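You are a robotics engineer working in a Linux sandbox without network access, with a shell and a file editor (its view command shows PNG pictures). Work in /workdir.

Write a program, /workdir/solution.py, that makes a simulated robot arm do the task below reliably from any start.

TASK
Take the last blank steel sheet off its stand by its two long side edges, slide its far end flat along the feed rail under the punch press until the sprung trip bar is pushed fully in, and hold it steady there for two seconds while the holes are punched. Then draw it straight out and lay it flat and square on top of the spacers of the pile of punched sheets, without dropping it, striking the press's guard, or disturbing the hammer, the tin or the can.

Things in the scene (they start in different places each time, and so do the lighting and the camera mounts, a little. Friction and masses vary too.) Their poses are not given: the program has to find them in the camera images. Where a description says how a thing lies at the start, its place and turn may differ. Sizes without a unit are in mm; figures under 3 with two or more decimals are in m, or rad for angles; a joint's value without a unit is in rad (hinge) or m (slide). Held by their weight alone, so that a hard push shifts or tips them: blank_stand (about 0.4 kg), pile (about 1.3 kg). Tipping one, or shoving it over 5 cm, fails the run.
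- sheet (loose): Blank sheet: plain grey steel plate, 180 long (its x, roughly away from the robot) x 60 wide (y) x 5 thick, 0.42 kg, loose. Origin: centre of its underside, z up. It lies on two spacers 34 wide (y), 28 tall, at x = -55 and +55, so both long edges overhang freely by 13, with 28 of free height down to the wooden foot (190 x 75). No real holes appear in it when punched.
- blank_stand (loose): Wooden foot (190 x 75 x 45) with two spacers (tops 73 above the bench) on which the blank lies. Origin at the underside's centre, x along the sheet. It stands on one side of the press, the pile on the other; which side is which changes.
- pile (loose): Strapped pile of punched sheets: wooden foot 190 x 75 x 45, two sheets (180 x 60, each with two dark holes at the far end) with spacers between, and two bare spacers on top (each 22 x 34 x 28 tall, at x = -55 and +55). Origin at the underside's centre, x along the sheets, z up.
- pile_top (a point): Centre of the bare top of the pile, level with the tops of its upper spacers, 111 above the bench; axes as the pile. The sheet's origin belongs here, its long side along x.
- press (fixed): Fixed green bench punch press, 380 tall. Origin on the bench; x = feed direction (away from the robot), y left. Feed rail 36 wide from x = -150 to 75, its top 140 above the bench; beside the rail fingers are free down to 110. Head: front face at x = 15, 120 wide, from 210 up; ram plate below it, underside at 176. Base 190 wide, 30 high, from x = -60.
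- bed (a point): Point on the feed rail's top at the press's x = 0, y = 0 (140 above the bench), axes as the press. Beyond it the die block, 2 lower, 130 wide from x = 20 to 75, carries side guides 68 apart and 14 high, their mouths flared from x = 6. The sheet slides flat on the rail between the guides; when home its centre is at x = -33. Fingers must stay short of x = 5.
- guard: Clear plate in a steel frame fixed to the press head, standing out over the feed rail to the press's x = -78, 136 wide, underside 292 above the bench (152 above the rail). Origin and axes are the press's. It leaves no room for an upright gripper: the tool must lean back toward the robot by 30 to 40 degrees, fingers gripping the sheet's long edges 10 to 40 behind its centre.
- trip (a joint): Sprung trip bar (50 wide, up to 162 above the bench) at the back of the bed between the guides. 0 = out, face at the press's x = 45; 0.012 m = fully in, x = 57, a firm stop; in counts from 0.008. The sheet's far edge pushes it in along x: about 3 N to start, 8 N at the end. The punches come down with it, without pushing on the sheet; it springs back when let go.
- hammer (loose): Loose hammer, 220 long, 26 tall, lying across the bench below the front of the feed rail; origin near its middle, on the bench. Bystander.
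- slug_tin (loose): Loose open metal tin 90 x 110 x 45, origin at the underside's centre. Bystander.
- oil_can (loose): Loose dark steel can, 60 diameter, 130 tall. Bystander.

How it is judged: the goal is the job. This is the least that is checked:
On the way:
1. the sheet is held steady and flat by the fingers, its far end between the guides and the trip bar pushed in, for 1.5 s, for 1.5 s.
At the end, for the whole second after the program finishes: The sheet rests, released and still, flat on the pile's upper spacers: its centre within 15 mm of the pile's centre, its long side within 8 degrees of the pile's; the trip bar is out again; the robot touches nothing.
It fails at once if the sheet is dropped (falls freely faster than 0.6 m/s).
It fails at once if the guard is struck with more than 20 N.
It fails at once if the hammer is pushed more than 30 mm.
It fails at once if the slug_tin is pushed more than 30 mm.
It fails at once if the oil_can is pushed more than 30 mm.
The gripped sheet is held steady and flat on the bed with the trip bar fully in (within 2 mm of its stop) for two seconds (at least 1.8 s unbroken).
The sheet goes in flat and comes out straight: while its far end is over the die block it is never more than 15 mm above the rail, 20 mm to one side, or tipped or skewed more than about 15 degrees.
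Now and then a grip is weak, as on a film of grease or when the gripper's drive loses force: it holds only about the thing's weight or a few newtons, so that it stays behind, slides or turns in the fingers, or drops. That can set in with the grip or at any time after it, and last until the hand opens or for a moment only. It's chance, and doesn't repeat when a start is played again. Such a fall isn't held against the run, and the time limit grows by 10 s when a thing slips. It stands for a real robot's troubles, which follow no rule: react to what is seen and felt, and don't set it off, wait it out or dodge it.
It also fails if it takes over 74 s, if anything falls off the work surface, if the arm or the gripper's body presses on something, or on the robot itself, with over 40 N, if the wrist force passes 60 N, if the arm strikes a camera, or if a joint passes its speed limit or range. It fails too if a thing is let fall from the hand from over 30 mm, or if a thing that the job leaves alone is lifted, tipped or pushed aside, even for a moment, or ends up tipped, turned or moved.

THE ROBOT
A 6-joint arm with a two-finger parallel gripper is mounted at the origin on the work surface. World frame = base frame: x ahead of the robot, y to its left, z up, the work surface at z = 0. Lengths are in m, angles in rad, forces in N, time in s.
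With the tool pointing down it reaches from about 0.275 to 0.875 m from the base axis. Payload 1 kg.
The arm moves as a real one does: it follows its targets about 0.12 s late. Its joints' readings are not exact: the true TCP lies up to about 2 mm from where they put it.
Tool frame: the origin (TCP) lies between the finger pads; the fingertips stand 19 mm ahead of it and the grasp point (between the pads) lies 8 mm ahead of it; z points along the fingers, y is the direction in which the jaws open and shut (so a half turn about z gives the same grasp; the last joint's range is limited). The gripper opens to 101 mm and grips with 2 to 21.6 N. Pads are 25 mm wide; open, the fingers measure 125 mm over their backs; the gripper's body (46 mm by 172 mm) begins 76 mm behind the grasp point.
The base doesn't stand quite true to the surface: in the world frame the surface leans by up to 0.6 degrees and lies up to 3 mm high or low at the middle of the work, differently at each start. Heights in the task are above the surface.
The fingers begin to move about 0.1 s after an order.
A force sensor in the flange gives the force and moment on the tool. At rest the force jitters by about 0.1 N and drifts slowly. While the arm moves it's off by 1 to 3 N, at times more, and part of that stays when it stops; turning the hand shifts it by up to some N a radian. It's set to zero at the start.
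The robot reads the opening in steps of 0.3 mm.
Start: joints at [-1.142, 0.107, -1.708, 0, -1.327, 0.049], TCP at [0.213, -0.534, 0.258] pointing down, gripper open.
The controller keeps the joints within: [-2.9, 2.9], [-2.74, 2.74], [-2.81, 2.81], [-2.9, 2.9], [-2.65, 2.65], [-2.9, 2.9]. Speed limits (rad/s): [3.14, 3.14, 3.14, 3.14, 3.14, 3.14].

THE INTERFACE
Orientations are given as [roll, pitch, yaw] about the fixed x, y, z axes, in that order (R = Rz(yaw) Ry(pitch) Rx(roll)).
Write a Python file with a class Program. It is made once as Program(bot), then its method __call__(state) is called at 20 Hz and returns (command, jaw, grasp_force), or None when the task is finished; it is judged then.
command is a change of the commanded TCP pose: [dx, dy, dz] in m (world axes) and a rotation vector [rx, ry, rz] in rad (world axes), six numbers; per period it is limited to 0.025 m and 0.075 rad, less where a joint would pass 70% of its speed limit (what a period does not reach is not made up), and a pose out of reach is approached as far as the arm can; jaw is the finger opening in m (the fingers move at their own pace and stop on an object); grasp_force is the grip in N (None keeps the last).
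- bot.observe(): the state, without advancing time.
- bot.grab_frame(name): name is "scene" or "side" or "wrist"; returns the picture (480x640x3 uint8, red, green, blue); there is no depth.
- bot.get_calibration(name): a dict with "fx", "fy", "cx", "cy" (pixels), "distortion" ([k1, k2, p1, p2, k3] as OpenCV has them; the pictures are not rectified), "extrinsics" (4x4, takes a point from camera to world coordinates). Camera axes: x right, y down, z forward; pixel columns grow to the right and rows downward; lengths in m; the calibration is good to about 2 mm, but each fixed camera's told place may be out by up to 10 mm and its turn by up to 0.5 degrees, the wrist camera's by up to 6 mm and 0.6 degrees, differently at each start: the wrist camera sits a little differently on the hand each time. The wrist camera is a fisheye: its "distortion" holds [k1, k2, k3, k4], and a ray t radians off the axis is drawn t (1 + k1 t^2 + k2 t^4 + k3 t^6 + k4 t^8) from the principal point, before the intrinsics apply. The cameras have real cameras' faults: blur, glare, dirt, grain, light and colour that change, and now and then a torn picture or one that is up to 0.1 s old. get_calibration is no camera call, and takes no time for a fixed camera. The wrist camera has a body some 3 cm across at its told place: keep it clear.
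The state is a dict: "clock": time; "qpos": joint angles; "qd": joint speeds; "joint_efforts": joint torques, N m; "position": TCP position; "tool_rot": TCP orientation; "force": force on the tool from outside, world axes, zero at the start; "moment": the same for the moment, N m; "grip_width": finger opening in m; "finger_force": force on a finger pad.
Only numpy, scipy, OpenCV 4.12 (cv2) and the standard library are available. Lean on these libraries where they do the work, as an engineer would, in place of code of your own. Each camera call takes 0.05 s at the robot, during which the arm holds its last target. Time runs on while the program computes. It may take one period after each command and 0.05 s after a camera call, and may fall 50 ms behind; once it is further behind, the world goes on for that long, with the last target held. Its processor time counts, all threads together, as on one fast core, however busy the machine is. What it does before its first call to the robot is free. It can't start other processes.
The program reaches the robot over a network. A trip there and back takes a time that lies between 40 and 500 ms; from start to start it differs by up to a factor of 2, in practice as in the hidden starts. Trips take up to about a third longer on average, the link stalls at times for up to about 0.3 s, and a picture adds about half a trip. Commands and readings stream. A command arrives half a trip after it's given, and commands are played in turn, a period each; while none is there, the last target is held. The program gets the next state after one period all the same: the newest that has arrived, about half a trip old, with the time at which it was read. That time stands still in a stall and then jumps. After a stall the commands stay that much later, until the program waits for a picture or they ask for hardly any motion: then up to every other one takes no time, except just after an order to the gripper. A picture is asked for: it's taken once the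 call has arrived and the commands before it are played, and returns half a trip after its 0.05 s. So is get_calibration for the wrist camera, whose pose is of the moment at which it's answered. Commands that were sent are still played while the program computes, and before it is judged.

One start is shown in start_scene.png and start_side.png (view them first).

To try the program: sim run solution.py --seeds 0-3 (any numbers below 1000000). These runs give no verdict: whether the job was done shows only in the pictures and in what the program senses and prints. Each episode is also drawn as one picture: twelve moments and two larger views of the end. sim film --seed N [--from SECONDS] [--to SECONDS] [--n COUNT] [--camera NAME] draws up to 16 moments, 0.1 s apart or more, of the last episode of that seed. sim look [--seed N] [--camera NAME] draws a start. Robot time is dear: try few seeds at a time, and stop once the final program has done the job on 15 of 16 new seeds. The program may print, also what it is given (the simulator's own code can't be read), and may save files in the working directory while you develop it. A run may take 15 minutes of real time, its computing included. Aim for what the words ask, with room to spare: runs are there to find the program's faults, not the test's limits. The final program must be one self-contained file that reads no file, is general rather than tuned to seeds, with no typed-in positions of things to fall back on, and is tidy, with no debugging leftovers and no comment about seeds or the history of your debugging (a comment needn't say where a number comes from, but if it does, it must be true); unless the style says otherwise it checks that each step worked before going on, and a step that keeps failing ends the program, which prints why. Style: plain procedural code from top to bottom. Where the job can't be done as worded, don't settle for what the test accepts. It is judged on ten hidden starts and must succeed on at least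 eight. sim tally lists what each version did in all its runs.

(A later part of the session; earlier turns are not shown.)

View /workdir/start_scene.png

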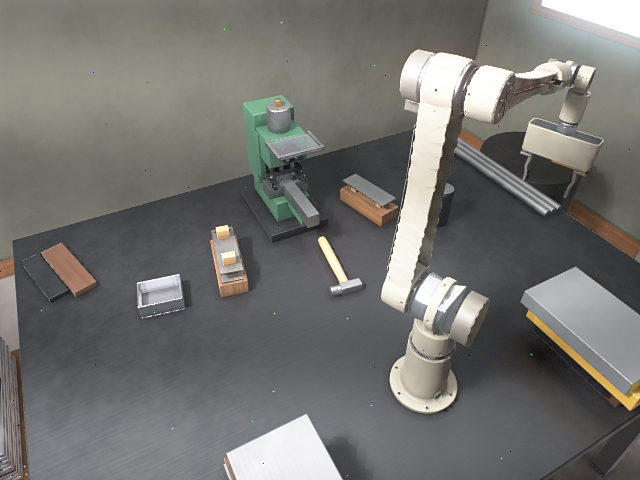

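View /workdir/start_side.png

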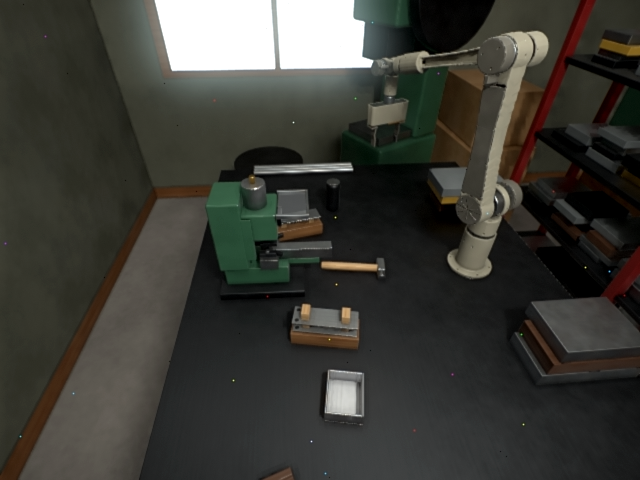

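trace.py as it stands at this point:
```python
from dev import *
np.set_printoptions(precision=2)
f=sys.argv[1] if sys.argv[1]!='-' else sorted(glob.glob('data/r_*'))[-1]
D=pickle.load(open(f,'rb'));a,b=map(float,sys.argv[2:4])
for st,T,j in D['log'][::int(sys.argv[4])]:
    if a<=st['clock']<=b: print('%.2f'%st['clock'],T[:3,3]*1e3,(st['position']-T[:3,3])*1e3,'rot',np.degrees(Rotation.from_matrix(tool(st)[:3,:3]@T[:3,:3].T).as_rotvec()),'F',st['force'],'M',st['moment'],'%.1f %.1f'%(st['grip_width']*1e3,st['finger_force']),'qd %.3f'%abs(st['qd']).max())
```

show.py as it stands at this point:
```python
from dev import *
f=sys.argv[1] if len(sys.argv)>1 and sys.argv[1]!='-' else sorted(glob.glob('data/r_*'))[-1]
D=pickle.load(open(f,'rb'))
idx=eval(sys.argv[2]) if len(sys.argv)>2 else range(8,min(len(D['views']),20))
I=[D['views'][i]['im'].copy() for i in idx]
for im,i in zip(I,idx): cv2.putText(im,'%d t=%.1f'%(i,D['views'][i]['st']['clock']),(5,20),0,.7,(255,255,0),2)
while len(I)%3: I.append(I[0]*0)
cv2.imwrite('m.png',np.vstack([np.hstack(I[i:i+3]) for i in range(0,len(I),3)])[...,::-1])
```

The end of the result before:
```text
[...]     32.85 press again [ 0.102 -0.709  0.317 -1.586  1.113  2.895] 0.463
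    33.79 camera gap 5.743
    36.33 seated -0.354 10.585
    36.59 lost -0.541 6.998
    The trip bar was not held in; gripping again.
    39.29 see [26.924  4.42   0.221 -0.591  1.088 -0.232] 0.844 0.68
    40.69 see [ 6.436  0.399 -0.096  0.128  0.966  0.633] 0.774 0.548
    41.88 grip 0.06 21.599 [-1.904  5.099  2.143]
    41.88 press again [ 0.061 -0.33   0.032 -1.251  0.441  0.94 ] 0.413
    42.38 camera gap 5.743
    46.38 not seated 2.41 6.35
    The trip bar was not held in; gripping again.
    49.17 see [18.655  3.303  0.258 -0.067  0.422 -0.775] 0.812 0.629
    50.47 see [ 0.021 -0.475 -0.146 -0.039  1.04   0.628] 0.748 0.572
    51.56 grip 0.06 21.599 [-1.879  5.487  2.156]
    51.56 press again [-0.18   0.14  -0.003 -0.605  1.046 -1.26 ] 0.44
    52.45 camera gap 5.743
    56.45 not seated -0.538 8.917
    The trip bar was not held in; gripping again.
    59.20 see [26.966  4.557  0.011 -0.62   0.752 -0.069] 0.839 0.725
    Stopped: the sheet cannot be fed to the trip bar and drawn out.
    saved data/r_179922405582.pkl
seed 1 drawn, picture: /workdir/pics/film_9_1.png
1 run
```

```bash
cd /workdir; python3 trace.py - 21.6 29 4;python3 trace.py - 33.6 37.5 2; python3 trace.py - 52.4 57 4; python3 show.py - 'range(10,22)'
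```

View /workdir/m.png

```text
21.62 [424.27  32.48 147.85] [0.15 0.04 0.17] rot [-0.01 -0.02  0.01] F [-1.88  5.56  2.07] M [-0.07  0.38  0.07] 79.5 0.0 qd 0.003
21.82 [424.33  32.49 148.43] [ 0.1   0.06 -0.39] rot [-0.01 -0.02  0.02] F [-1.29  5.42  2.11] M [-0.06  0.39  0.1 ] 59.7 21.6 qd 0.007
22.16 [428.22  32.95 148.25] [-3.79 -0.41 -0.2 ] rot [ 0.06  0.04 -0.15] F [-0.86  5.39  1.08] M [-0.08  0.37  0.09] 59.7 21.6 qd 0.006
22.35 [439.15  34.39 148.43] [-12.19  -1.2   -0.4 ] rot [ 0.15  0.14 -0.28] F [-3.29  4.8   2.47] M [-0.04  0.55  0.07] 59.7 21.6 qd 0.164
22.56 [451.02  36.11 148.33] [-13.45  -1.6   -0.35] rot [ 0.02  0.09 -0.03] F [-2.35  5.11  1.9 ] M [-0.01  0.57  0.09] 59.7 21.6 qd 0.269
22.76 [462.9   37.83 148.13] [-13.35  -1.75  -0.24] rot [0.01 0.08 0.01] F [-2.68  4.88  1.87] M [-0.01  0.59  0.08] 59.7 21.6 qd 0.256
22.96 [474.77  39.56 148.03] [-13.31  -1.87  -0.22] rot [-0.02  0.06  0.02] F [-2.75  5.63  1.72] M [-0.02  0.6   0.1 ] 59.7 21.6 qd 0.241
23.16 [485.09  41.06 147.69] [-11.78  -1.68   0.03] rot [-0.02  0.06  0.02] F [-2.41  4.79  0.86] M [-0.03  0.63  0.09] 59.7 21.6 qd 0.228
23.36 [488.13  41.5  147.71] [-4.04 -0.58 -0.07] rot [-0.02  0.02  0.02] F [-2.75  5.39  0.98] M [-0.03  0.63  0.09] 59.7 21.6 qd 0.147
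23.56 [488.16  41.51 147.68] [-0.24 -0.01 -0.07] rot [-0.02  0.02  0.01] F [-2.74  5.48  0.72] M [-0.05  0.66  0.08] 59.7 21.6 qd 0.011
23.76 [491.99  42.07 147.6 ] [-3.96 -0.55  0.01] rot [-0.02  0.01  0.01] F [-2.65  5.48  0.82] M [-0.05  0.68  0.1 ] 59.7 21.6 qd 0.002
23.95 [495.64  42.6  147.42] [-3.96 -0.58  0.17] rot [-0.02  0.02  0.01] F [-2.95  5.68  0.55] M [-0.07  0.71  0.08] 59.7 21.6 qd 0.019
24.16 [499.02  43.09 148.26] [-3.96 -0.52 -0.75] rot [ 0.04  0.08 -0.06] F [-7.35  4.81  3.73] M [0.01 0.92 0.09] 59.7 21.6 qd 0.022
24.35 [501.54  43.46 148.41] [-3.96 -0.55 -0.92] rot [-0.04  0.18 -0.  ] F [-7.8   4.65  4.15] M [-0.05  1.01  0.09] 59.7 21.6 qd 0.042
24.56 [504.2   43.84 148.58] [-3.96 -0.59 -0.88] rot [-0.07  0.18  0.02] F [-8.18  5.06  3.78] M [-0.1   1.02  0.08] 59.7 21.6 qd 0.043
24.76 [506.89  44.23 148.79] [-3.95 -0.62 -0.87] rot [-0.07  0.18  0.03] F [-7.74  5.16  3.7 ] M [-0.12  1.01  0.06] 59.7 21.6 qd 0.049
24.96 [507.69  44.35 149.08] [-2.03 -0.38 -0.93] rot [-0.08  0.17  0.03] F [-7.48  5.02  3.98] M [-0.12  1.02  0.04] 59.7 21.6 qd 0.048
25.16 [507.69  44.35 149.14] [-1.08 -0.24 -0.99] rot [-0.08  0.22  0.02] F [-8.26  4.82  3.97] M [-0.12  1.05  0.04] 59.7 21.6 qd 0.003
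25.36 [507.69  44.35 149.12] [-1.07 -0.24 -0.98] rot [-0.08  0.22  0.02] F [-8.35  4.9   3.99] M [-0.12  1.05  0.05] 59.7 21.6 qd 0.003
25.56 [507.69  44.35 149.14] [-1.07 -0.24 -0.99] rot [-0.08  0.22  0.02] F [-8.18  4.74  4.05] M [-0.14  1.05  0.05] 59.7 21.6 qd 0.003
25.76 [507.69  44.35 149.17] [-1.07 -0.24 -1.03] rot [-0.08  0.22  0.02] F [-8.39  4.61  4.3 ] M [-0.12  1.05  0.04] 59.7 21.6 qd 0.002
25.96 [507.69  44.35 149.09] [-1.07 -0.24 -0.94] rot [-0.08  0.22  0.02] F [-8.39  4.88  3.86] M [-0.14  1.04  0.05] 59.7 21.6 qd 0.003
26.16 [507.69  44.35 149.14] [-1.07 -0.24 -1.  ] rot [-0.08  0.22  0.02] F [-8.14  4.67  4.03] M [-0.14  1.04  0.04] 59.7 21.6 qd 0.004
26.36 [507.69  44.35 149.1 ] [-1.07 -0.24 -0.96] rot [-0.08  0.22  0.02] F [-8.11  5.04  3.86] M [-0.13  1.05  0.03] 59.7 21.6 qd 0.001
26.55 [507.69  44.35 149.18] [-1.07 -0.24 -1.04] rot [-0.08  0.22  0.02] F [-8.38  4.7   4.25] M [-0.13  1.04  0.04] 59.7 21.6 qd 0.003
26.76 [507.69  44.35 149.13] [-1.07 -0.24 -0.98] rot [-0.08  0.22  0.02] F [-8.33  4.9   4.02] M [-0.13  1.04  0.05] 59.7 21.6 qd 0.002
26.95 [507.69  44.35 149.19] [-1.07 -0.24 -1.04] rot [-0.08  0.22  0.02] F [-8.2   4.95  4.16] M [-0.13  1.04  0.04] 59.7 21.6 qd 0.003
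27.16 [507.69  44.35 149.11] [-1.07 -0.24 -0.97] rot [-0.08  0.22  0.02] F [-8.1   5.01  3.82] M [-0.12  1.04  0.04] 59.7 21.6 qd 0.002
27.36 [507.69  44.35 149.14] [-1.07 -0.24 -0.99] rot [-0.08  0.22  0.02] F [-8.25  4.7   4.25] M [-0.12  1.04  0.03] 59.7 21.6 qd 0.001
27.56 [507.69  44.35 149.16] [-1.07 -0.24 -1.01] rot [-0.08  0.22  0.02] F [-8.09  4.79  4.03] M [-0.12  1.05  0.04] 59.7 21.6 qd 0.004
27.76 [505.68  44.06 149.14] [ 0.94  0.05 -0.99] rot [-0.08  0.22  0.02] F [-8.45  4.58  4.17] M [-0.14  1.04  0.05] 59.7 21.6 qd 0.004
27.96 [495.83  42.62 148.4 ] [ 9.88  1.35 -0.24] rot [-0.08  0.19  0.03] F [-5.21  5.4   1.58] M [-0.12  1.01  0.05] 59.7 21.6 qd 0.086
28.16 [484.24  40.94 147.65] [13.27  1.78  0.57] rot [-0.06 -0.03  0.04] F [-0.58  5.89 -1.77] M [-0.1   0.79  0.07] 59.7 21.6 qd 0.195
28.36 [478.49  40.1  147.63] [7.47 0.82 0.66] rot [-0.05 -0.08  0.02] F [-0.79  5.15 -1.41] M [-0.13  0.84  0.07] 59.7 21.6 qd 0.192
28.56 [478.26  40.07 147.68] [ 1.07 -0.07  0.66] rot [-0.04 -0.1   0.03] F [-1.23  5.09 -1.41] M [-0.16  0.83  0.08] 59.7 21.6 qd 0.044
28.76 [478.26  40.07 147.68] [ 0.52 -0.09  0.67] rot [-0.04 -0.09  0.03] F [-1.11  5.16 -1.49] M [-0.19  0.8   0.04] 59.7 21.6 qd 0.003
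28.96 [478.26  40.07 147.68] [3.7  0.63 4.91] rot [ 0.06 -0.72  0.06] F [-0.74  5.08  3.03] M [-0.07  0.28  0.08] 67.5 0.0 qd 0.083
33.69 [488.46  40.75 147.54] [-0.16 -0.04 -0.21] rot [ 0.02  0.05 -0.03] F [-2.73  5.22  1.53] M [-0.02  0.49  0.08] 59.7 21.6 qd 0.009
33.79 [492.32  41.32 147.51] [-3.96 -0.6  -0.18] rot [ 0.02  0.04 -0.03] F [-2.63  5.04  1.49] M [-0.03  0.5   0.06] 59.7 21.6 qd 0.003
33.89 [492.34  41.32 147.5 ] [-3.96 -0.6  -0.17] rot [ 0.02  0.03 -0.03] F [-2.8   4.83  1.47] M [-0.02  0.51  0.07] 59.7 21.6 qd 0.004
33.99 [494.52  41.65 147.47] [-3.97 -0.51 -0.15] rot [-0.02  0.02  0.02] F [-1.66  4.76  1.07] M [0.   0.56 0.12] 59.7 21.6 qd 0.153
34.09 [495.79  41.84 147.56] [-3.95 -0.62 -0.26] rot [-0.01  0.07 -0.01] F [-4.84  4.51  2.95] M [-0.02  0.62  0.09] 59.7 21.6 qd 0.026
34.19 [497.24  42.05 148.12] [-3.96 -0.56 -0.84] rot [ 0.03  0.11 -0.05] F [-6.89  4.81  3.71] M [0.01 0.77 0.08] 59.7 21.6 qd 0.104
34.29 [498.94  42.3  148.26] [-3.96 -0.6  -0.99] rot [ 0.02  0.12 -0.05] F [-7.07  4.68  4.23] M [0.01 0.81 0.07] 59.7 21.6 qd 0.016
34.39 [499.84  42.44 148.23] [-3.91 -0.58 -0.97] rot [ 0.02  0.18 -0.06] F [-8.21  4.64  4.14] M [-0.02  0.86  0.06] 59.7 21.6 qd 0.066
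34.49 [501.36  42.66 148.29] [-3.9  -0.6  -1.04] rot [ 0.01  0.22 -0.06] F [-8.41  4.68  4.38] M [-0.01  0.88  0.05] 59.7 21.6 qd 0.031
34.59 [502.    42.76 148.47] [-3.58 -0.55 -1.23] rot [ 0.02  0.24 -0.07] F [-8.88  4.49  5.14] M [-0.02  0.91  0.04] 59.7 21.6 qd 0.049
34.69 [503.11  42.92 148.53] [-3.4  -0.53 -1.3 ] rot [ 0.01  0.25 -0.08] F [-9.2   4.67  5.2 ] M [-0.02  0.93  0.04] 59.7 21.6 qd 0.032
34.79 [503.42  42.97 148.52] [-3.03 -0.48 -1.28] rot [ 0.01  0.29 -0.08] F [-9.71  4.44  5.31] M [-0.03  0.97  0.04] 59.7 21.6 qd 0.030
34.89 [504.15  43.08 148.54] [-2.87 -0.46 -1.31] rot [ 0.01  0.3  -0.08] F [-9.81  4.32  5.3 ] M [-0.03  0.97  0.03] 59.7 21.6 qd 0.028
34.99 [504.45  43.12 148.65] [-2.72 -0.44 -1.43] rot [ 0.01  0.31 -0.09] F [-10.16   4.22   5.79] M [-0.04  0.99  0.02] 59.7 21.6 qd 0.015
35.09 [504.9   43.19 148.66] [-2.61 -0.43 -1.45] rot [ 0.01  0.32 -0.09] F [-10.42   4.48   5.84] M [-0.04  0.99  0.02] 59.7 21.6 qd 0.021
35.19 [505.23  43.24 148.68] [-2.58 -0.43 -1.46] rot [ 0.01  0.34 -0.09] F [-10.66   4.67   5.8 ] M [-0.06  1.01  0.02] 59.7 21.6 qd 0.011
35.29 [505.29  43.25 148.73] [-2.28 -0.38 -1.51] rot [ 0.01  0.35 -0.09] F [-10.94   4.67   5.84] M [-0.04  1.01  0.01] 59.7 21.6 qd 0.012
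35.39 [505.7   43.31 148.73] [-2.36 -0.4  -1.52] rot [ 0.01  0.35 -0.09] F [-10.75   4.59   5.96] M [-0.04  1.02  0.02] 59.7 21.6 qd 0.006
35.49 [505.58  43.29 148.82] [-2.18 -0.37 -1.61] rot [ 0.01  0.36 -0.09] F [-11.15   4.25   6.21] M [-0.06  1.03  0.02] 59.7 21.6 qd 0.011
35.59 [505.85  43.33 148.74] [-2.14 -0.37 -1.53] rot [ 0.01  0.36 -0.09] F [-11.14   4.41   5.98] M [-0.05  1.03  0.01] 59.7 21.6 qd 0.007
35.69 [505.91  43.34 148.74] [-2.16 -0.37 -1.53] rot [ 0.01  0.36 -0.09] F [-11.12   4.52   5.98] M [-0.06  1.02  0.01] 59.7 21.6 qd 0.005
35.79 [505.8   43.32 148.82] [-1.92 -0.34 -1.61] rot [ 0.01  0.37 -0.1 ] F [-11.54   4.26   6.68] M [-0.06  1.04  0.02] 59.7 21.6 qd 0.009
35.89 [505.16  43.23 149.06] [-1.26 -0.23 -1.86] rot [ 0.01  0.38 -0.1 ] F [-13.28   4.45   7.71] M [-0.06  1.01  0.  ] 59.7 21.6 qd 0.010
35.99 [506.15  43.37 148.83] [-2.27 -0.4  -1.63] rot [ 0.02  0.39 -0.11] F [-11.98   4.71   8.33] M [-0.03  1.19  0.04] 59.7 21.6 qd 0.061
36.09 [505.7   43.31 148.61] [-1.84 -0.34 -1.4 ] rot [ 0.02  0.36 -0.11] F [-8.87  4.44  3.46] M [-0.14  1.01 -0.05] 59.7 21.6 qd 0.010
36.19 [505.16  43.23 149.13] [-1.29 -0.27 -1.93] rot [ 0.02  0.39 -0.11] F [-13.65   4.35   8.  ] M [-0.1   0.98 -0.03] 59.7 21.6 qd 0.030
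36.29 [506.4   43.41 148.56] [-2.5  -0.46 -1.35] rot [ 0.01  0.39 -0.11] F [-11.87   4.7    6.96] M [-0.08  1.09 -0.02] 59.7 21.6 qd 0.024
36.39 [504.91  43.19 148.93] [-1.05 -0.24 -1.71] rot [ 0.02  0.39 -0.11] F [-10.9    3.44   3.96] M [-0.21  0.91 -0.14] 59.7 21.6 qd 0.090
36.48 [504.15  43.08 149.16] [-0.27 -0.11 -1.96] rot [ 0.01  0.43 -0.12] F [-17.29   4.65  12.03] M [-0.01  1.12  0.05] 59.7 21.6 qd 0.024
36.59 [504.41  43.12 148.14] [-0.65 -0.16 -0.92] rot [ 0.01  0.37 -0.11] F [-9.65  4.48  3.89] M [-0.08  1.01 -0.01] 59.7 21.6 qd 0.016
36.69 [502.83  42.88 148.06] [ 0.77  0.05 -0.83] rot [ 0.02  0.33 -0.1 ] F [-7.54  4.31  3.37] M [-0.09  0.92 -0.02] 59.7 21.6 qd 0.029
36.79 [498.5   42.24 148.33] [ 4.78  0.65 -1.11] rot [ 0.02  0.36 -0.1 ] F [-9.97  4.4   4.79] M [-0.07  1.02 -0.  ] 59.7 21.6 qd 0.012
36.89 [492.69  41.38 147.91] [ 9.97  1.4  -0.69] rot [ 0.03  0.24 -0.1 ] F [-7.29  4.7   2.99] M [-0.07  0.9  -0.  ] 59.7 21.6 qd 0.075
36.99 [486.8   40.5  147.73] [12.33  1.78 -0.47] rot [ 0.02  0.21 -0.08] F [-5.63  5.03  2.06] M [-0.02  0.87  0.03] 59.7 21.6 qd 0.164
37.09 [481.7   39.74 147.34] [12.21  1.77 -0.04] rot [ 0.    0.1  -0.04] F [-3.72  4.85  0.82] M [-0.04  0.79  0.02] 59.7 21.6 qd 0.202
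37.19 [479.05  39.35 146.75] [9.36 1.39 0.69] rot [-0.1  -0.01  0.11] F [-1.24  5.89 -1.41] M [-0.05  0.72  0.08] 59.7 21.6 qd 0.210
37.29 [478.57  39.28 146.88] [4.55 0.62 0.54] rot [-0.09 -0.04  0.09] F [-1.29  5.58 -0.85] M [-0.08  0.71  0.09] 59.7 21.6 qd 0.160
37.38 [478.57  39.28 146.88] [1.7  0.21 0.53] rot [-0.05 -0.09  0.05] F [-1.07  5.98 -1.01] M [-0.08  0.7   0.08] 59.7 21.6 qd 0.073
37.49 [478.57  39.28 146.88] [0.56 0.04 0.54] rot [-0.03 -0.09  0.04] F [-1.02  5.53 -1.1 ] M [-0.07  0.69  0.08] 59.7 21.6 qd 0.011
52.55 [492.53  41.45 147.58] [-3.93 -0.77 -0.09] rot [ 0.01  0.02 -0.04] F [-2.35  4.4   1.75] M [-0.14  0.52 -0.01] 59.7 21.6 qd 0.006
52.75 [495.87  41.95 147.87] [-3.98 -0.45 -0.42] rot [-0.    0.09 -0.01] F [-6.18  4.77  4.09] M [-0.05  0.7   0.08] 59.7 21.6 qd 0.047
52.95 [499.04  42.42 148.24] [-3.97 -0.47 -0.81] rot [-0.    0.13 -0.02] F [-7.25  4.7   4.03] M [-0.1   0.85  0.04] 59.7 21.6 qd 0.019
53.15 [501.36  42.76 148.42] [-3.7  -0.45 -1.  ] rot [-0.01  0.21 -0.03] F [-8.36  4.84  4.97] M [-0.12  0.9   0.03] 59.7 21.6 qd 0.030
53.35 [502.84  42.98 148.74] [-3.14 -0.38 -1.34] rot [-0.01  0.25 -0.04] F [-9.03  4.73  5.88] M [-0.13  0.95 -0.  ] 59.7 21.6 qd 0.030
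53.55 [503.55  43.08 148.74] [-2.6  -0.3  -1.35] rot [-0.02  0.3  -0.04] F [-10.14   4.82   5.62] M [-0.14  0.99  0.  ] 59.7 21.6 qd 0.026
53.75 [504.08  43.16 148.86] [-2.37 -0.27 -1.47] rot [-0.02  0.32 -0.05] F [-10.64   4.46   6.36] M [-0.15  1.   -0.01] 59.7 21.6 qd 0.027
53.95 [504.42  43.21 148.88] [-2.15 -0.24 -1.49] rot [-0.02  0.33 -0.05] F [-10.7    4.35   6.56] M [-0.15  1.02 -0.03] 59.7 21.6 qd 0.016
54.15 [504.76  43.26 148.85] [-2.12 -0.24 -1.46] rot [-0.02  0.35 -0.05] F [-11.02   4.01   6.41] M [-0.17  1.02 -0.03] 59.7 21.6 qd 0.012
54.35 [504.95  43.29 148.9 ] [-2.   -0.22 -1.52] rot [-0.02  0.35 -0.05] F [-11.08   4.03   6.25] M [-0.17  1.03 -0.02] 59.7 21.6 qd 0.005
54.55 [504.96  43.29 148.93] [-1.88 -0.2  -1.55] rot [-0.02  0.36 -0.05] F [-11.44   4.03   6.73] M [-0.17  1.05 -0.02] 59.7 21.6 qd 0.009
54.75 [505.19  43.33 148.83] [-2.01 -0.22 -1.45] rot [-0.02  0.36 -0.05] F [-11.32   4.31   6.22] M [-0.16  1.03 -0.02] 59.7 21.6 qd 0.003
54.95 [505.32  43.35 148.88] [-1.98 -0.22 -1.5 ] rot [-0.02  0.35 -0.05] F [-11.15   4.33   6.45] M [-0.16  1.03 -0.03] 59.7 21.6 qd 0.004
55.15 [505.33  43.35 148.84] [-1.91 -0.21 -1.46] rot [-0.02  0.36 -0.05] F [-11.18   4.3    6.33] M [-0.18  1.04 -0.03] 59.7 21.6 qd 0.006
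55.35 [505.44  43.37 148.93] [-2.01 -0.23 -1.55] rot [-0.02  0.36 -0.05] F [-11.36   4.28   6.84] M [-0.17  1.04 -0.03] 59.7 21.6 qd 0.004
55.55 [505.43  43.36 148.97] [-1.9  -0.21 -1.59] rot [-0.02  0.36 -0.05] F [-11.11   4.53   6.63] M [-0.17  1.06 -0.03] 59.7 21.6 qd 0.002
55.74 [505.41  43.36 148.95] [-1.88 -0.21 -1.57] rot [-0.02  0.37 -0.05] F [-11.54   4.43   6.84] M [-0.16  1.06 -0.02] 59.7 21.6 qd 0.001
55.95 [505.77  43.41 148.84] [-2.14 -0.25 -1.47] rot [-0.02  0.36 -0.05] F [-10.9    4.23   6.41] M [-0.17  1.04 -0.03] 59.7 21.6 qd 0.006
56.15 [505.58  43.39 148.92] [-1.76 -0.19 -1.55] rot [-0.02  0.36 -0.05] F [-11.46   4.24   6.56] M [-0.17  1.04 -0.03] 59.7 21.6 qd 0.008
56.34 [505.78  43.41 148.86] [-1.93 -0.22 -1.49] rot [-0.02  0.36 -0.05] F [-11.23   4.34   6.44] M [-0.17  1.03 -0.04] 59.7 21.6 qd 0.003
56.55 [503.99  43.15 148.75] [-0.06  0.07 -1.37] rot [-0.02  0.37 -0.06] F [-10.27   4.44   5.6 ] M [-0.19  1.11 -0.04] 59.7 21.6 qd 0.024
56.75 [493.84  41.65 147.92] [ 9.5   1.47 -0.52] rot [-0.01  0.29 -0.05] F [-6.61  4.93  3.23] M [-0.16  0.93 -0.03] 59.7 21.6 qd 0.074
56.95 [482.52  39.97 147.65] [12.57  1.97 -0.21] rot [-0.    0.11 -0.02] F [-4.12  5.29  1.73] M [-0.09  0.81  0.02] 59.7 21.6 qd 0.198
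```

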